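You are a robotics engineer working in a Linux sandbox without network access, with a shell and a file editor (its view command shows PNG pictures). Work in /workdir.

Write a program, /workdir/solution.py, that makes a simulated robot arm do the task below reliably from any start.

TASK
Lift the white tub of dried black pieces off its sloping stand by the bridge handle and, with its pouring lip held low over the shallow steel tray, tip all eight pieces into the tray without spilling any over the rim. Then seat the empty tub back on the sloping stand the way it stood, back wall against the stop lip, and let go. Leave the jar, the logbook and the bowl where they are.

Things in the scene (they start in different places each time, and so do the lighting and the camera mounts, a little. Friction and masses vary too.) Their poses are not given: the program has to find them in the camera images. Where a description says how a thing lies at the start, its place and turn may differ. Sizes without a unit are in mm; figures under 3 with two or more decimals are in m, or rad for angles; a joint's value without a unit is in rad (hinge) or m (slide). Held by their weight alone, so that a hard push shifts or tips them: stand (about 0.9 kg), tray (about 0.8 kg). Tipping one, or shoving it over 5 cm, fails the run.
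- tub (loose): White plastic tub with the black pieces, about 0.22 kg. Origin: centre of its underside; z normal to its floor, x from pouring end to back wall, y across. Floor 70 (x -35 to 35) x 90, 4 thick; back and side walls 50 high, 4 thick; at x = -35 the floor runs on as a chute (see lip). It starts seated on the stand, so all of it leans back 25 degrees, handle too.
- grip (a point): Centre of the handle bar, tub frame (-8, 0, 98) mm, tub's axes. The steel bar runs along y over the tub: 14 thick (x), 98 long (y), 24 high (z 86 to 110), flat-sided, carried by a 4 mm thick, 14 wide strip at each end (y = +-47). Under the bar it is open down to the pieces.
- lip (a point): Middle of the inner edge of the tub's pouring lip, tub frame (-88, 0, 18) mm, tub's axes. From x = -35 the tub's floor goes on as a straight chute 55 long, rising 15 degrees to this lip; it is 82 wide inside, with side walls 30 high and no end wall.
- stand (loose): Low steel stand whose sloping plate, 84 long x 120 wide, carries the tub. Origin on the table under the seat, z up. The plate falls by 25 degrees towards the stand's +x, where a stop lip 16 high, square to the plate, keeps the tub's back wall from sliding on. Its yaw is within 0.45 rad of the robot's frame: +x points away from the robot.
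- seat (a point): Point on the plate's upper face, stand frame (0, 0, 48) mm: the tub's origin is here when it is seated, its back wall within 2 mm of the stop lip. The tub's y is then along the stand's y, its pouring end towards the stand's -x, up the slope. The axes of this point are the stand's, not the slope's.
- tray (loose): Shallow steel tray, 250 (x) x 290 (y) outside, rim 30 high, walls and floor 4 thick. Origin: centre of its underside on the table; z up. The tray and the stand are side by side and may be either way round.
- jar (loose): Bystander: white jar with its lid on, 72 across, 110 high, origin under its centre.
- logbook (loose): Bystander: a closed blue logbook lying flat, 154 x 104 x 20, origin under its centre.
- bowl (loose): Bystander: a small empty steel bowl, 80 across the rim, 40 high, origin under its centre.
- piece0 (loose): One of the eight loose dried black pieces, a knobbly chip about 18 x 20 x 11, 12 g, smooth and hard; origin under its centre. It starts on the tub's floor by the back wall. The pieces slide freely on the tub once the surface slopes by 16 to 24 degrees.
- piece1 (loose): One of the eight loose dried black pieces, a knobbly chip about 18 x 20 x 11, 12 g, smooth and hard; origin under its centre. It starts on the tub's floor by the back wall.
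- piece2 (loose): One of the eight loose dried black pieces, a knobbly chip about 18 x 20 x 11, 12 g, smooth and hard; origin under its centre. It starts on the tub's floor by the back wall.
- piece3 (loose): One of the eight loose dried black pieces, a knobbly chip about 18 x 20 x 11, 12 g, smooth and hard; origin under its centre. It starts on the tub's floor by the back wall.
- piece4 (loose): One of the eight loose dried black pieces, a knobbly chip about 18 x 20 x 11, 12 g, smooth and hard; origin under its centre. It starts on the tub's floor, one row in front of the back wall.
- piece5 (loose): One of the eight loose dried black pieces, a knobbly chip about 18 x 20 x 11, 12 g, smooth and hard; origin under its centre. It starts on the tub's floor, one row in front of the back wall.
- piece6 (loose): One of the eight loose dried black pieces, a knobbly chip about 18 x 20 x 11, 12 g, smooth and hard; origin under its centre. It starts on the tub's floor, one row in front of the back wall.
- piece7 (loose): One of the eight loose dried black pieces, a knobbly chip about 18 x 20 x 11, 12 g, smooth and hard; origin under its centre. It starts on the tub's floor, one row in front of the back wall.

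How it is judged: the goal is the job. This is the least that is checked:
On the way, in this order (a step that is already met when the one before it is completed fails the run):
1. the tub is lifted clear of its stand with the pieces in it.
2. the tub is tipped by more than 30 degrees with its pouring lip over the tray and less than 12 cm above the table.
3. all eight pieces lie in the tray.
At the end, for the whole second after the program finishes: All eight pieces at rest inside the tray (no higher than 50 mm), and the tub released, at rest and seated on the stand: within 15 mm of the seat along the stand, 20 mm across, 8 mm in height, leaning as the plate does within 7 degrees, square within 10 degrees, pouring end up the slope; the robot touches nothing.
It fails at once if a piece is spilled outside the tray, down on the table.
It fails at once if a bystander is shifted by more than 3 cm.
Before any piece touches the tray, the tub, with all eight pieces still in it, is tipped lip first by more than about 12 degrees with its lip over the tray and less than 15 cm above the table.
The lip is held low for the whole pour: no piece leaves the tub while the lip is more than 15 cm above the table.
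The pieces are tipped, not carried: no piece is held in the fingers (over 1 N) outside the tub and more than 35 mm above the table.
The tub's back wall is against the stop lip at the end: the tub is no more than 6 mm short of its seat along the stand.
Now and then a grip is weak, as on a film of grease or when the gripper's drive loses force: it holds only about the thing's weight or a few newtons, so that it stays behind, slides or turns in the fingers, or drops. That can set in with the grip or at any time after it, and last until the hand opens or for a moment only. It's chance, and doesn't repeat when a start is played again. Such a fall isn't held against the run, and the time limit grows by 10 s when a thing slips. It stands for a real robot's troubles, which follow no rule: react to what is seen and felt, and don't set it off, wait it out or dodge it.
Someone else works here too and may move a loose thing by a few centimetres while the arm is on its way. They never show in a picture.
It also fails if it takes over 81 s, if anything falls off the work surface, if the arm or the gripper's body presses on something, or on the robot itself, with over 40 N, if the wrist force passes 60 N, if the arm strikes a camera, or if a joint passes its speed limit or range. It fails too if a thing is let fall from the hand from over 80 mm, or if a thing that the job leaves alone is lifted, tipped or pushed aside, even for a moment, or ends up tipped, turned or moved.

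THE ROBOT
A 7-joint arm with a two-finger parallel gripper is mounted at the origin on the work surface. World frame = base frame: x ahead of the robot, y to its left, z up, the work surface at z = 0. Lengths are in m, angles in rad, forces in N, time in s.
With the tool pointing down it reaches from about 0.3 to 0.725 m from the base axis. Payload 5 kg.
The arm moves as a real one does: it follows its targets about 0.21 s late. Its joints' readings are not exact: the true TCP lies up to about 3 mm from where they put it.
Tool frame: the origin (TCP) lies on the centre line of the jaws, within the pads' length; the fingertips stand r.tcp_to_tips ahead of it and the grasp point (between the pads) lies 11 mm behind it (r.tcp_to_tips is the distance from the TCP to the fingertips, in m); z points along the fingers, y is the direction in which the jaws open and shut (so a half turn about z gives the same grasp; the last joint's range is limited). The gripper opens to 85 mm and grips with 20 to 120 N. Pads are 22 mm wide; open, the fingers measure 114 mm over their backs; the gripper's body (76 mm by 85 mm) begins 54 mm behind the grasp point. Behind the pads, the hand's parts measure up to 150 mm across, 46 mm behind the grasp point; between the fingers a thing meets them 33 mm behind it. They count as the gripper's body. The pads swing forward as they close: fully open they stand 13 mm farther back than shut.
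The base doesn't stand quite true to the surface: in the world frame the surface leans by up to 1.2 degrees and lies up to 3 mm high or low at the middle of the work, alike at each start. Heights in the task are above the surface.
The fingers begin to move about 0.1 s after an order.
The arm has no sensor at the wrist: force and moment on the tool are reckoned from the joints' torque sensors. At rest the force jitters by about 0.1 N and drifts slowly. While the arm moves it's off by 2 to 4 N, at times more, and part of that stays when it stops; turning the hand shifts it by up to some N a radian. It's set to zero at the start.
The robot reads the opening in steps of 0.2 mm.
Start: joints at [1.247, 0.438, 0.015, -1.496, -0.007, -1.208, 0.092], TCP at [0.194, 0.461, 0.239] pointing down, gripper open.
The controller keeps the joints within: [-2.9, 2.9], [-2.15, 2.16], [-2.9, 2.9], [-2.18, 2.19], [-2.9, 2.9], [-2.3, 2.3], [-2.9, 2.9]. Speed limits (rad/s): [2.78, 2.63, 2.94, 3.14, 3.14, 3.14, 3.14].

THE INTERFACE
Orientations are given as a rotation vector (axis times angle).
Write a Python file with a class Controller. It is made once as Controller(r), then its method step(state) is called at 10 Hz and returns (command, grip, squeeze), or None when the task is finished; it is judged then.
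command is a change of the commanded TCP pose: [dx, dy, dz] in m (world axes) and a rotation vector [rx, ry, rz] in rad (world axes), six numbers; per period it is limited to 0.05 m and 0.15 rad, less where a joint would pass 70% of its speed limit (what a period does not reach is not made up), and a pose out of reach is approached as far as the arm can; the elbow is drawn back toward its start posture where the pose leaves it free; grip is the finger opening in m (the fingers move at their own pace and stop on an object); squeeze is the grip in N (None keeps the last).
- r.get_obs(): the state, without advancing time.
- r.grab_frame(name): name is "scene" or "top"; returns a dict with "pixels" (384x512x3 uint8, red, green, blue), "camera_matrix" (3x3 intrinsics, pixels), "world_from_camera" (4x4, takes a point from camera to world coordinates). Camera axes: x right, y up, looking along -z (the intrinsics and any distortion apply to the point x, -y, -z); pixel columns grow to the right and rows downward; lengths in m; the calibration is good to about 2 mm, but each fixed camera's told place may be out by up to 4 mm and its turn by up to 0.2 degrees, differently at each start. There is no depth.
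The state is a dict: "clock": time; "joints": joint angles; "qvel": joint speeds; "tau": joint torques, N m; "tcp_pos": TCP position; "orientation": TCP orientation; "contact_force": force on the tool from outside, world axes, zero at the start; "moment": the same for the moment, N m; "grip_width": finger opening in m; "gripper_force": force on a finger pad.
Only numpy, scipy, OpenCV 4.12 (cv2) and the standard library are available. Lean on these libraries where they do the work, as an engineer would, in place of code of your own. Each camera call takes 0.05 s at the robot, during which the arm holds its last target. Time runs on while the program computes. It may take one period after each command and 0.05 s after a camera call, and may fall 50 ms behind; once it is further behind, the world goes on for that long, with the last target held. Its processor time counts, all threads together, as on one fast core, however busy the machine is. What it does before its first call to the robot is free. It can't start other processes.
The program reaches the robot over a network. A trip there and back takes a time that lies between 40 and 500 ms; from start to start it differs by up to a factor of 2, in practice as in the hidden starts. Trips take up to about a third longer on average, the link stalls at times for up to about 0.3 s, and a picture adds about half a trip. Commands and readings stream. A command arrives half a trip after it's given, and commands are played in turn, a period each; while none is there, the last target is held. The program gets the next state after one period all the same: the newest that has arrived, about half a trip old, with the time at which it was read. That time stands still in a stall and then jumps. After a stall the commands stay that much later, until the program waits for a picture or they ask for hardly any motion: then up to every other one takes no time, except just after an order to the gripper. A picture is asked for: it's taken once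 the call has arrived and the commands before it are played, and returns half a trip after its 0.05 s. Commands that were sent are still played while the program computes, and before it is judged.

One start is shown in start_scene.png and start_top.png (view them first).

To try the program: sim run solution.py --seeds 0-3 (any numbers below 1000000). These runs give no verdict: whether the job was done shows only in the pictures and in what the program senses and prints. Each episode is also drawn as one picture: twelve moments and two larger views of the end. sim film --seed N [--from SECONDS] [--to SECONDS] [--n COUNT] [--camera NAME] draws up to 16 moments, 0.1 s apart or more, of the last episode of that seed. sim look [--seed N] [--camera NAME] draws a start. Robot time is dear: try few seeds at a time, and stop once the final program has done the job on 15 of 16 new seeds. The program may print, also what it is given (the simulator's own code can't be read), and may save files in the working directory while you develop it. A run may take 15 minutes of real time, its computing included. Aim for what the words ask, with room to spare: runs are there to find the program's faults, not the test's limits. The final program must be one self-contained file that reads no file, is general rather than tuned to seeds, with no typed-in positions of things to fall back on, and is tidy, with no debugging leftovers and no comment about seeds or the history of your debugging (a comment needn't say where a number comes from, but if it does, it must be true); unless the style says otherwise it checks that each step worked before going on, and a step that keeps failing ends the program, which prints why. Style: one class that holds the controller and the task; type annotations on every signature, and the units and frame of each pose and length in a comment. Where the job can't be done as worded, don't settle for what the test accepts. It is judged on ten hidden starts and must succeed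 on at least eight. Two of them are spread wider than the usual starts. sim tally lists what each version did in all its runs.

View /workdir/start_scene.png

View /workdir/start_top.png

```bash
cd /workdir; ls -la; sim --help; which python python3; python3 -c "import numpy, scipy, cv2; print(numpy.__version__, scipy.__version__, cv2.__version__)"; nproc
```

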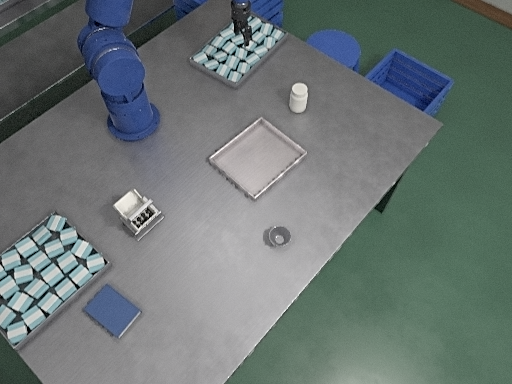

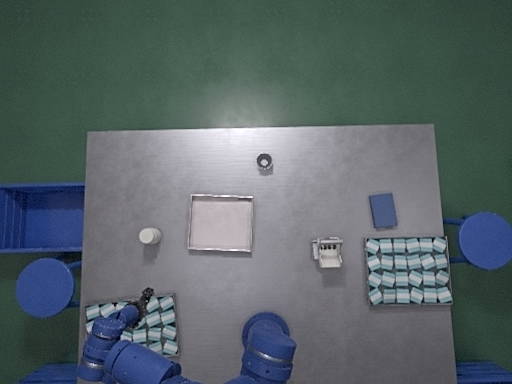

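```text
total 556
drwxr-xr-x  3 agent agent   4096 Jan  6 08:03 .
drwxr-xr-x 23 root  root    4096 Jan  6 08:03 ..
drwxr-xr-x  2 agent agent   4096 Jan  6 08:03 pics
-rw-r--r--  1 agent agent 293093 Jan  1  1970 start_scene.png
-rw-r--r--  1 agent agent 261865 Jan  1  1970 start_top.png
usage: sim [-h] {run,look,film,tally} ...

positional arguments:
  {run,look,film,tally}

options:
  -h, --help            show this help message and exit
/bin/python
/bin/python3
2.3.5 1.16.1 4.12.0
4
```

```bash
cd /workdir; for c in run look film tally; do sim $c --help; done; ls pics; python3 -c "
import cv2
for n in ['scene','top']:
    im=cv2.imread(f'start_{n}.png'); print(im.shape)
a=cv2.imread('start_scene.png')[175:250,100:180]; b=cv2.imread('start_top.png')[215:290,290:370]
import numpy as np
cv2.imwrite('/tmp/z.png',cv2.resize(np.hstack([a,b]),None,fx=9,fy=9,interpolation=cv2.INTER_CUBIC))
"
```

View /tmp/z.png

```text
usage: sim run [-h] [--seeds SEEDS] [--film] program

positional arguments:
  program

options:
  -h, --help     show this help message and exit
  --seeds SEEDS
  --film
usage: sim look [-h] [--seed SEED] [--camera CAMERA]

options:
  -h, --help       show this help message and exit
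  --seed SEED
  --camera CAMERA
usage: sim film [-h] [--seed SEED] [--from START] [--to STOP] [--n N]
                [--camera CAMERA]

options:
  -h, --help       show this help message and exit
  --seed SEED
  --from START
  --to STOP
  --n N
  --camera CAMERA
usage: sim tally [-h] [program]

positional arguments:
  program

options:
  -h, --help  show this help message and exit
(384, 512, 3)
(384, 512, 3)
```

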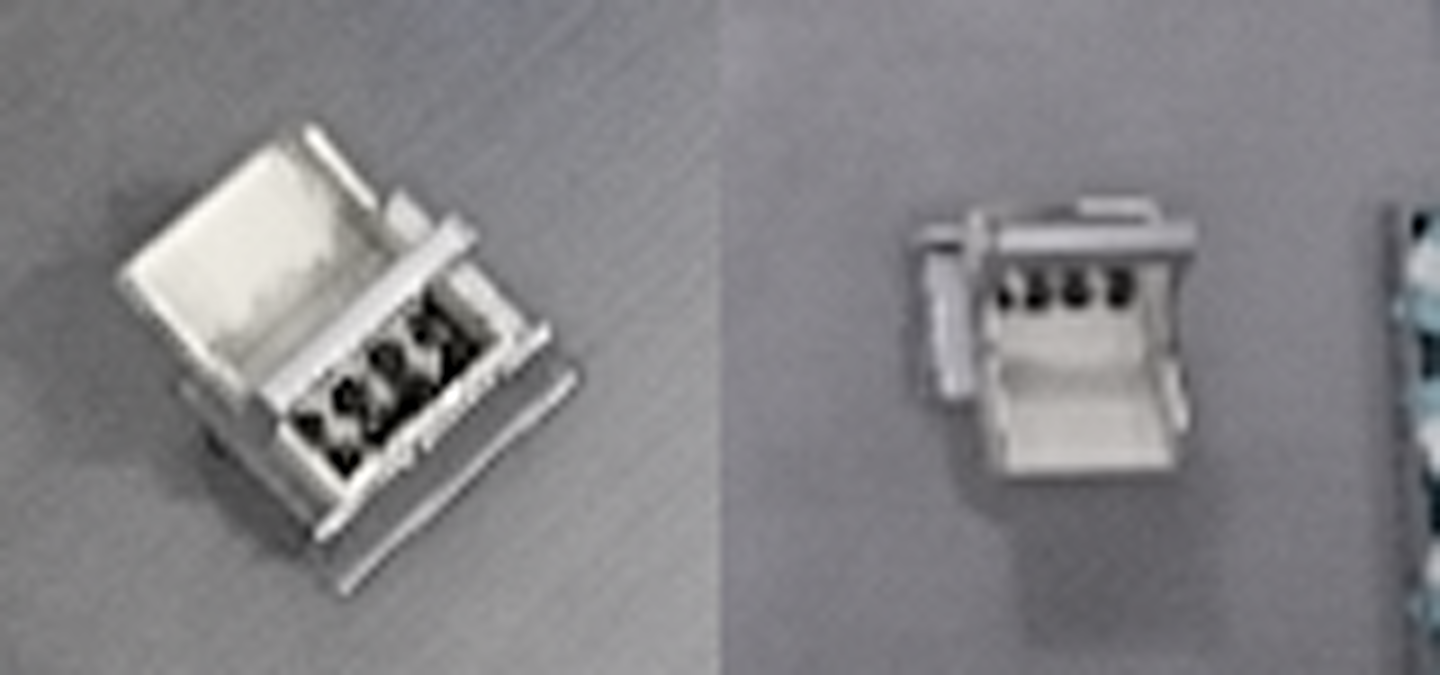

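```bash
cd /workdir; mkdir -p dev data; cat > dev/collect.py <<'E'
import numpy as np, pickle, time, os
class Controller:
    def __init__(s, r):
        s.r=r
        print([a for a in dir(r) if not a.startswith('_')], r.tcp_to_tips)
        o=r.get_obs(); print(o)
        fr={n:[r.grab_frame(n) for _ in range(2)] for n in ('scene','top')}
        print(r.get_obs()['clock'])
        for n in fr: print(n,{k:v for k,v in fr[n][0].items() if k!='pixels'})
        import hashlib
        h=hashlib.md5(np.asarray(fr['top'][0]['world_from_camera']).tobytes()).hexdigest()[:6]
        print(h)
        pickle.dump((o,fr),open(f'/workdir/data/start_{h}.pkl','wb'))
    def step(s,st): return None
E
time sim run dev/collect.py --seeds 0-1; ls data pics
```

```text
seed 0: ran (2.23 s)
  peaks (forces smoothed over 0.04 s; joint_speed as a share of its limit): {'wrist_N': 0.05, 'joint_speed': 0.0}
  printed:
    ['Unreachable', 'get_obs', 'grab_frame', 'tcp_to_tips'] 0.008
    {'clock': 0.0, 'joints': array([ 1.24727892,  0.43813588,  0.01511531, -1.49680304, -0.00671634,
           -1.2080381 ,  0.09173005]), 'qvel': array([-0.00072366, -0.00026679, -0.00066097,  0.00025535,  0.00044635,
            0.00090599, -0.0001582 ]), 'tau': array([ 2.95000974e-01, -7.18314550e+01, -3.50496819e+00,  1.88293436e+01,
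           -1.10048826e+00, -4.00040057e-02,  5.21259208e-03]), 'tcp_pos': array([0.19396404, 0.46043888, 0.2387769 ]), 'orientation': array([ 2.61676049e+00,  1.73712027e+00, -1.76515195e-03]), 'contact_force': array([0., 0., 0.]), 'moment': array([-0.00287144, -0.00185735, -0.0043191 ]), 'gripper_force': 0.0, 'grip_width': 0.08547}
    0.875
    scene {'camera_matrix': array([[441.68232015,   0.        , 256.45655491],
           [  0.        , 441.68232015, 187.13364043],
           [  0.        ,   0.        ,   1.        ]]), 'world_from_camera': array([[ 0.75901428, -0.57023331,  0.31421536,  1.12103701],
           [ 0.6509791 ,  0.65643578, -0.38120634, -0.55655166],
           [ 0.01111434,  0.49388869,  0.8694541 ,  1.46339853],
           [ 0.        ,  0.        ,  0.        ,  1.        ]])}
    top {'camera_matrix': array([[345.7162027 ,   0.        , 258.19881226],
           [  0.        , 345.7162027 , 194.03622163],
           [  0.        ,   0.        ,   1.        ]]), 'world_from_camera': array([[-0.0058875 ,  0.99068572, -0.13604097,  0.43171583],
           [-0.9999479 , -0.00696705, -0.00746073,  0.01398128],
           [-0.00833905,  0.13598996,  0.99067512,  1.63344179],
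           [ 0.        ,  0.        ,  0.        ,  1.        ]])}
    a8614b
seed 1: ran (2.26 s)
  peaks (forces smoothed over 0.04 s; joint_speed as a share of its limit): {'wrist_N': 0.05, 'joint_speed': 0.0}
  printed:
    ['Unreachable', 'get_obs', 'grab_frame', 'tcp_to_tips'] 0.008
    {'clock': 0.0, 'joints': array([ 1.24729824,  0.43815359,  0.01508837, -1.49682228, -0.00671088,
           -1.207987  ,  0.09169186]), 'qvel': array([-6.19371287e-04, -1.92115928e-06,  6.99731944e-04,  8.72336862e-04,
            5.35878573e-04,  3.64627570e-04,  4.61242347e-05]), 'tau': array([ 2.95758032e-01, -7.18258218e+01, -3.50226009e+00,  1.88360493e+01,
           -1.09547025e+00, -3.78404516e-02,  5.12439089e-03]), 'tcp_pos': array([0.19396697, 0.46044259, 0.2387632 ]), 'orientation': array([ 2.61673676e+00,  1.73716348e+00, -1.74216007e-03]), 'contact_force': array([0., 0., 0.]), 'moment': array([ 0.00426214, -0.00975157,  0.0028851 ]), 'gripper_force': 0.0, 'grip_width': 0.08547}
    0.8917
    scene {'camera_matrix': array([[441.68232015,   0.        , 256.45655491],
           [  0.        , 441.68232015, 187.13364043],
           [  0.        ,   0.        ,   1.        ]]), 'world_from_camera': array([[ 0.7702314 , -0.55275002,  0.31813678,  1.12317319],
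           [ 0.63757182,  0.65509542, -0.40540371, -0.57820702],
           [ 0.01567696,  0.51508971,  0.8569929 ,  1.42674639],
           [ 0.        ,  0.        ,  0.        ,  1.        ]])}
    top {'camera_matrix': array([[345.7162027 ,   0.        , 258.19881226],
           [  0.        , 345.7162027 , 194.03622163],
           [  0.        ,   0.        ,   1.        ]]), 'world_from_camera': array([[-0.02003721,  0.98961929, -0.14231014,  0.41655449],
           [-0.999717  , -0.02165719, -0.00984355,  0.02358658],
           [-0.0128234 ,  0.14207263,  0.98977317,  1.6560943 ],
           [ 0.        ,  0.        ,  0.        ,  1.        ]])}
    d5cea9
2 run
data:
start_a8614b.pkl
start_d5cea9.pkl

pics:

real	0m4.743s
user	0m0.021s
sys	0m0.004s
```

```bash
cd /workdir; cat > dev/collect.py <<'E'
import numpy as np, pickle, hashlib
class Controller:
    def __init__(s, r):
        o=r.get_obs()
        fr={n:[r.grab_frame(n) for _ in range(2)] for n in ('scene','top')}
        h=hashlib.md5(np.asarray(fr['top'][0]['world_from_camera']).tobytes()).hexdigest()[:6]
        print(h, r.get_obs()['clock'])
        pickle.dump((o,fr),open(f'/workdir/data/start_{h}.pkl','wb'))
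    def step(s,st): return None
E
sim run dev/collect.py --seeds 2-11 | tee /tmp/o.txt | grep -v peaks; sim look --seed 20; ls pics . data
```

```text
seed 2: ran (2.28 s)
  printed:
    b20fc1 0.9167
seed 3: ran (2.1 s)
  printed:
    051227 0.75
seed 4: ran (1.96 s)
  printed:
    655e72 0.625
seed 5: ran (2.28 s)
  printed:
    ce09a8 0.9083
seed 6: ran (2.23 s)
  printed:
    d0861f 0.8667
seed 7: ran (2.08 s)
  printed:
    be92dd 0.7333
seed 8: ran (2.07 s)
  printed:
    b28493 0.7333
seed 9: ran (2.13 s)
  printed:
    7c2b8b 0.725
seed 10: ran (2.18 s)
  printed:
    a661fa 0.825
seed 11: ran (2.15 s)
  printed:
    0a539e 0.8
10 run
picture: /workdir/pics/look_1.png
.:
data
dev
pics
start_scene.png
start_top.png

data:
start_051227.pkl
start_0a539e.pkl
start_655e72.pkl
start_7c2b8b.pkl
start_a661fa.pkl
start_a8614b.pkl
start_b20fc1.pkl
start_b28493.pkl
start_be92dd.pkl
start_ce09a8.pkl
start_d0861f.pkl
start_d5cea9.pkl

pics:
look_1.png
```

```bash
cd /workdir/data; i=0; for h in a8614b d5cea9 b20fc1 051227 655e72 ce09a8 d0861f be92dd b28493 7c2b8b a661fa 0a539e; do mv start_$h.pkl s$i.pkl; i=$((i+1)); done; cd ..; python3 -c "
import pickle,cv2,numpy as np
for n in ['scene','top']:
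    ims=[pickle.load(open(f'data/s{i}.pkl','rb'))[1][n][0]['pixels'][:,:,::-1] for i in range(12)]
    cv2.imwrite(f'/tmp/{n}.png',np.vstack([np.hstack(ims[k*4:k*4+4]) for k in range(3)]))
"
```

View /tmp/scene.png

View /tmp/top.png

View /workdir/pics/look_1.png

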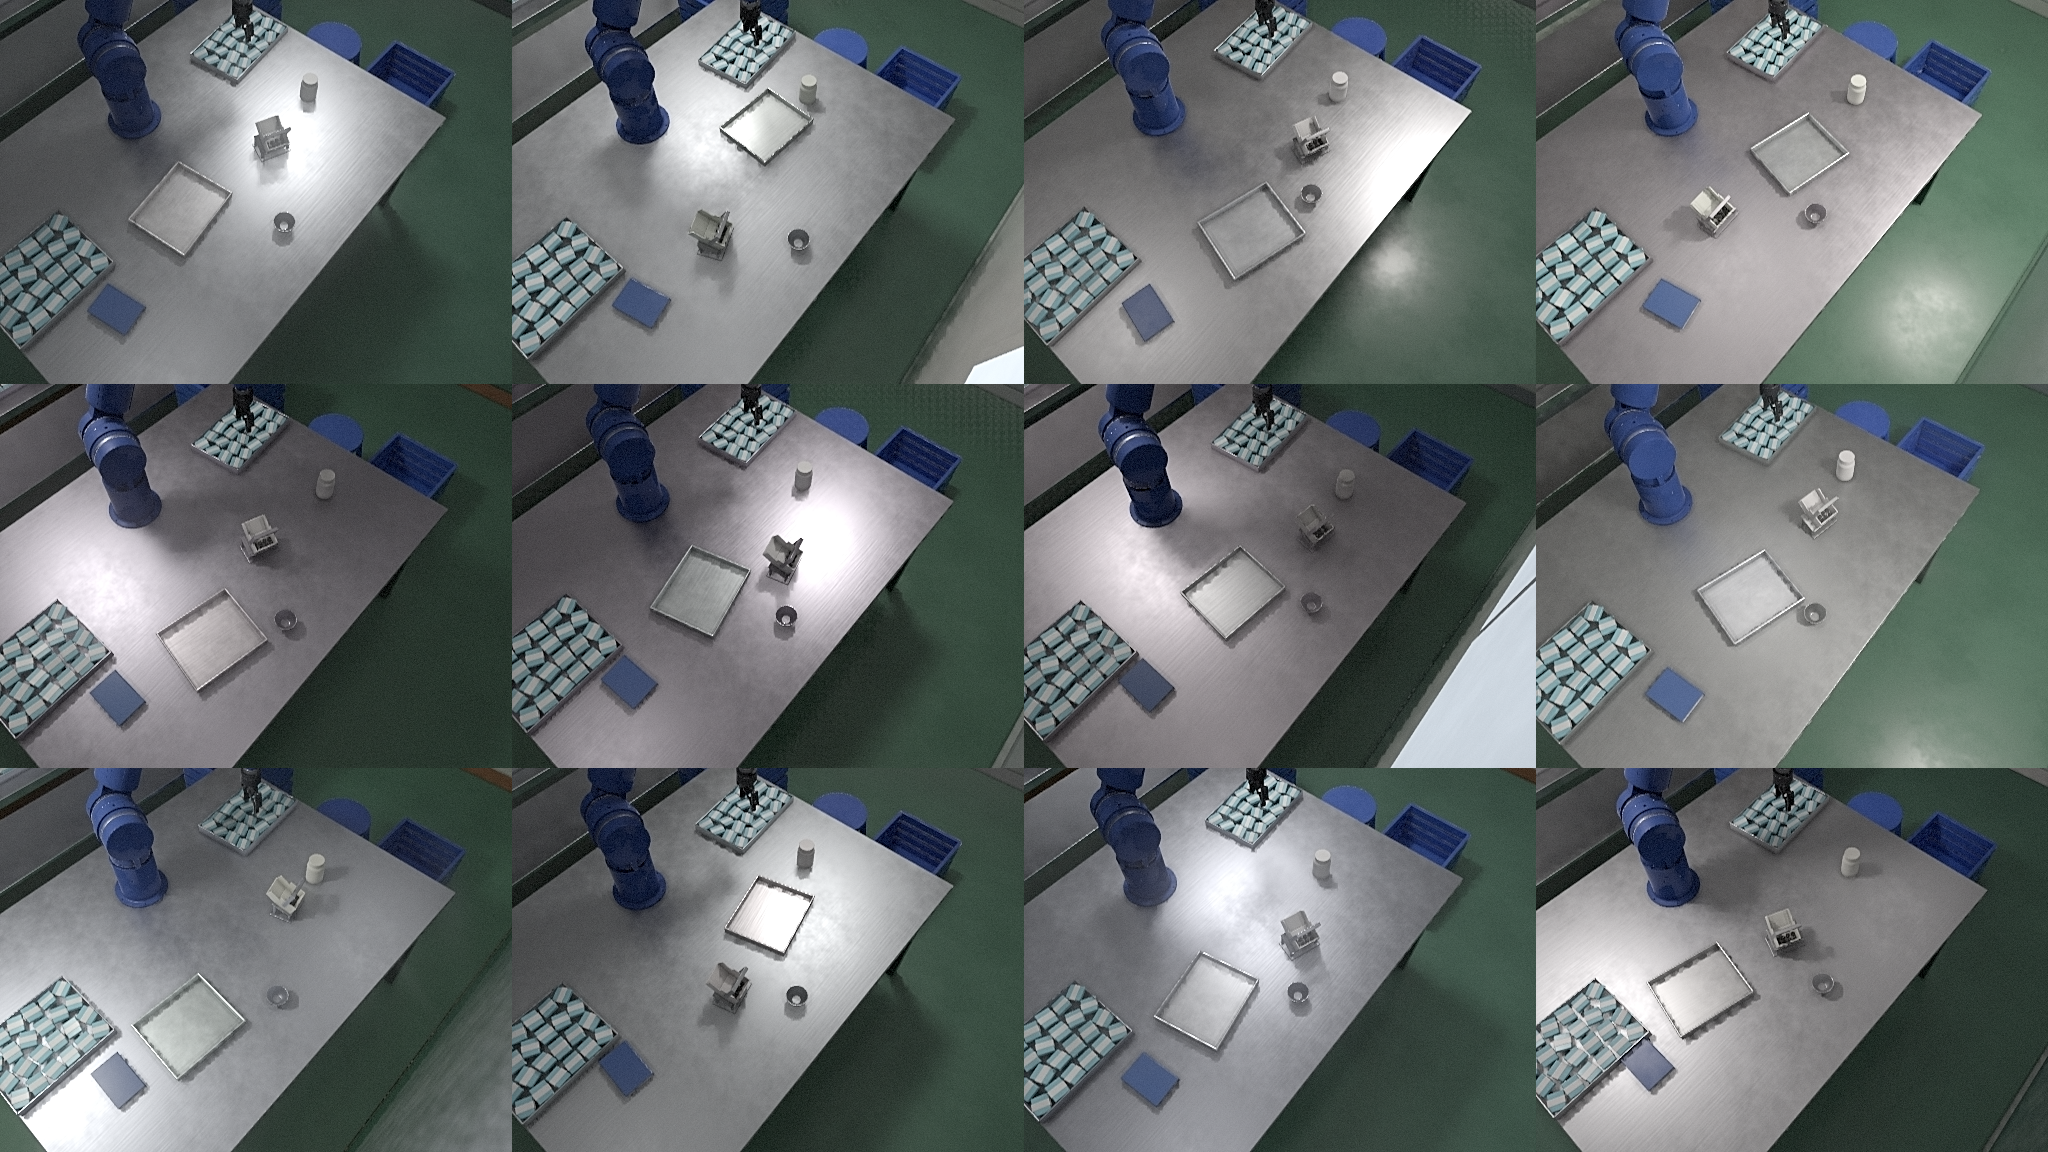

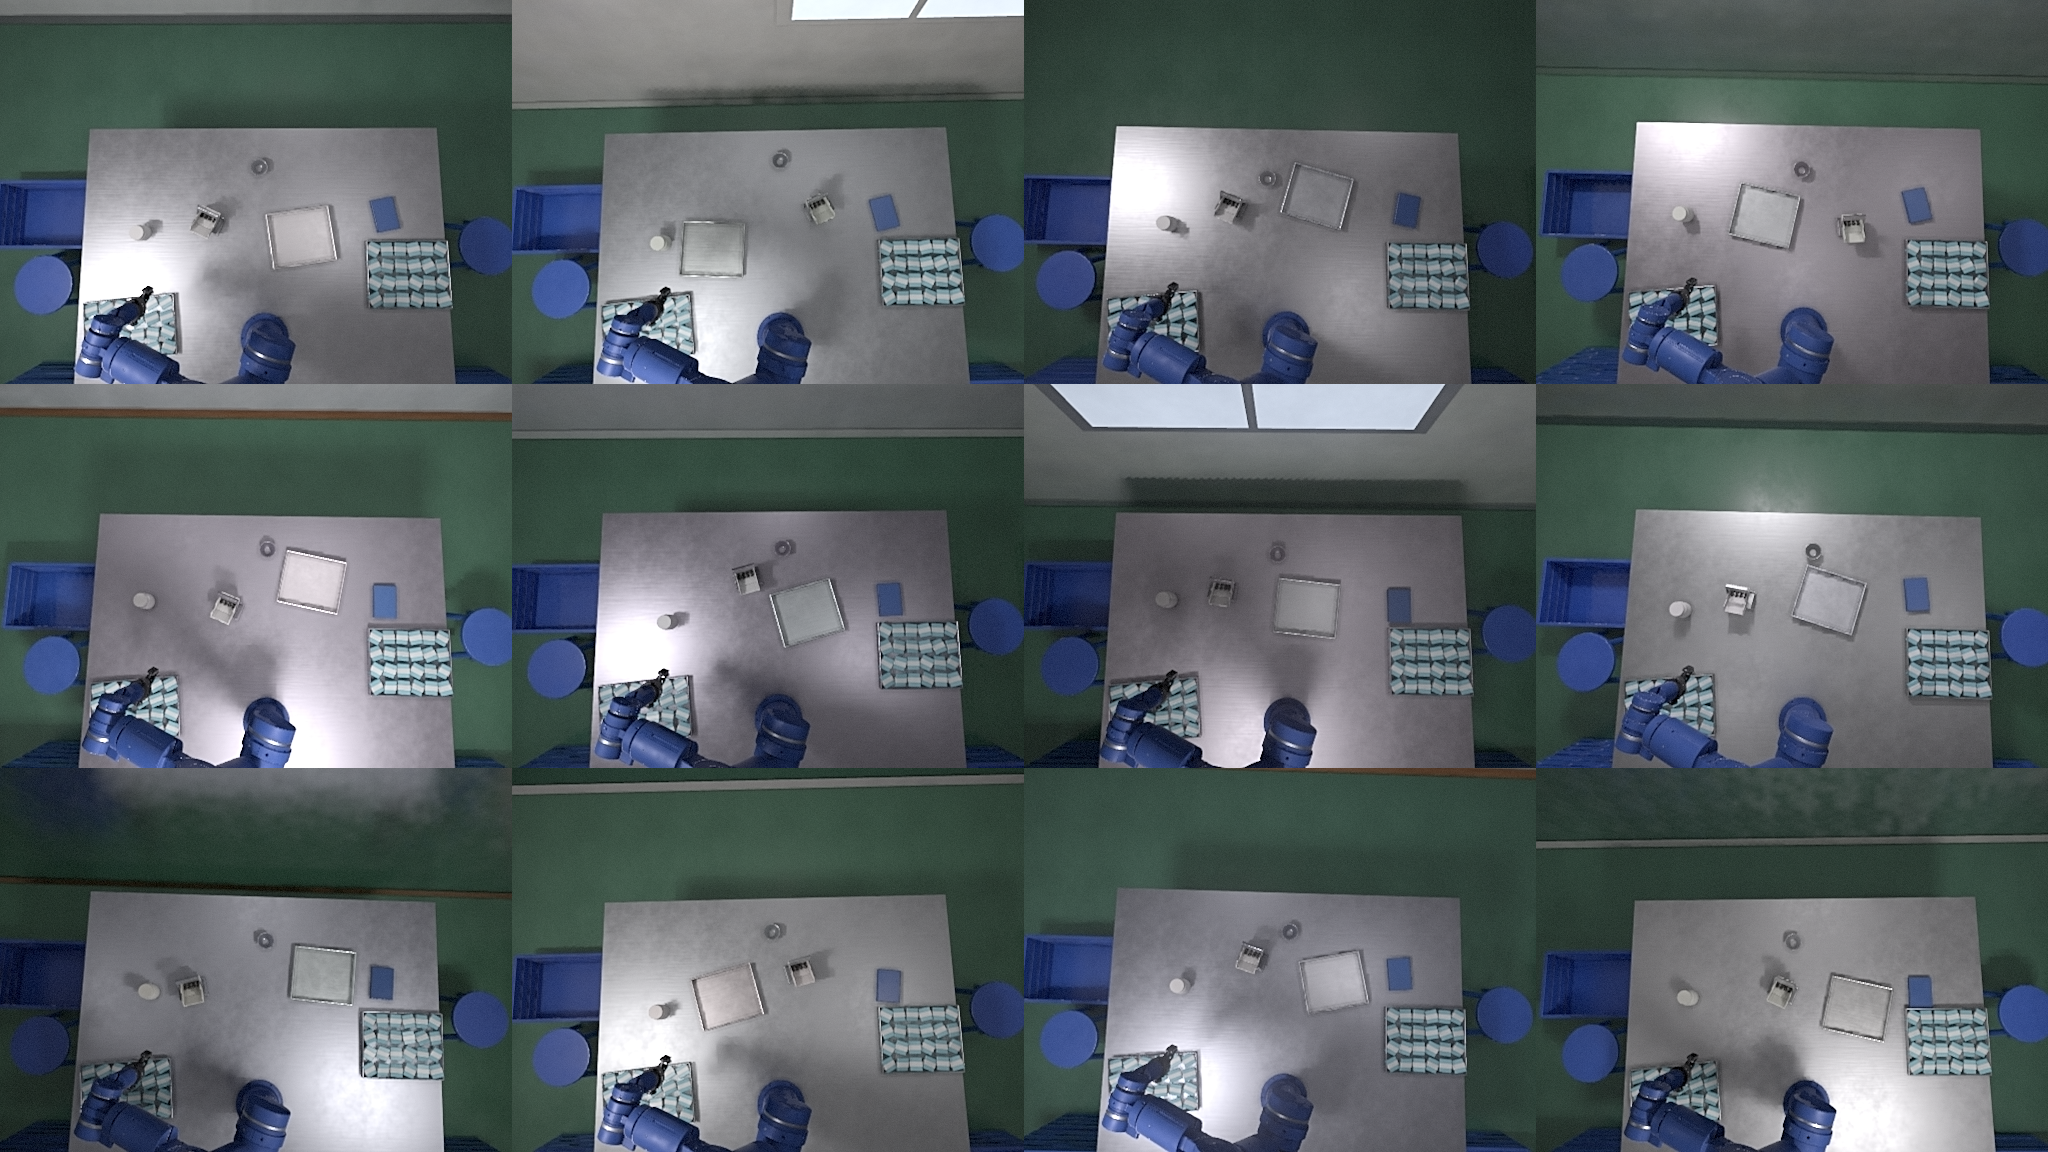

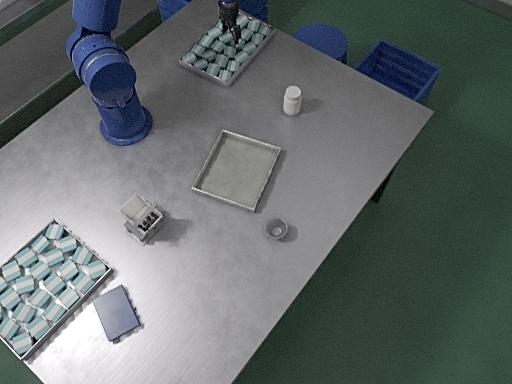

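```bash
cd /workdir; cat > dev/crops.py <<'E'
import pickle,cv2,numpy as np
sc=[(272,140),(200,232),(286,140),(178,212),(258,154),(272,174),(292,143),(282,128),(286,130),(218,218),(276,166),(248,162)]
tp=[(208,220),(308,208),(207,208),(317,228),(226,224),(235,196),(197,208),(203,216),(190,222),(289,204),(227,190),(245,222)]
for n,c in (('scene',sc),('top',tp)):
    ims=[]
    for i in range(12):
        f=pickle.load(open(f'data/s{i}.pkl','rb'))[1][n]
        im=f[0]['pixels'][:,:,::-1]
        x,y=c[i]; h=32 if n=='scene' else 26
        ims.append(cv2.resize(im[y-h:y+h,x-h:x+h],(448,448),interpolation=cv2.INTER_CUBIC))
        print(n,i,np.std(f[0]['pixels'].astype(float)-f[1]['pixels'])/1.414)
    cv2.imwrite(f'/tmp/{n}.png',np.vstack([np.hstack(ims[k*4:k*4+4]) for k in range(3)]))
E
python3 dev/crops.py
```

View /tmp/scene.png

View /tmp/top.png

```text
scene 0 3.137443532498665
scene 1 2.836705027190558
scene 2 2.761568582387108
scene 3 2.385498568558984
scene 4 3.4003326400170524
scene 5 3.3366123367374523
scene 6 3.2912073984338734
scene 7 2.5305046169042438
scene 8 2.8802759421960573
scene 9 3.2106857601615286
scene 10 2.851556216079873
scene 11 3.2281625572636394
top 0 2.219311959319267
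top 1 2.069281222050085
top 2 2.611065159705565
top 3 2.2694563249392012
top 4 2.0835688853828294
top 5 2.444158284489847
top 6 2.5027263018152026
top 7 2.2310728227205585
top 8 2.778418094113162
top 9 2.3157242510263676
top 10 2.321429681859136
top 11 2.466532782324283
```

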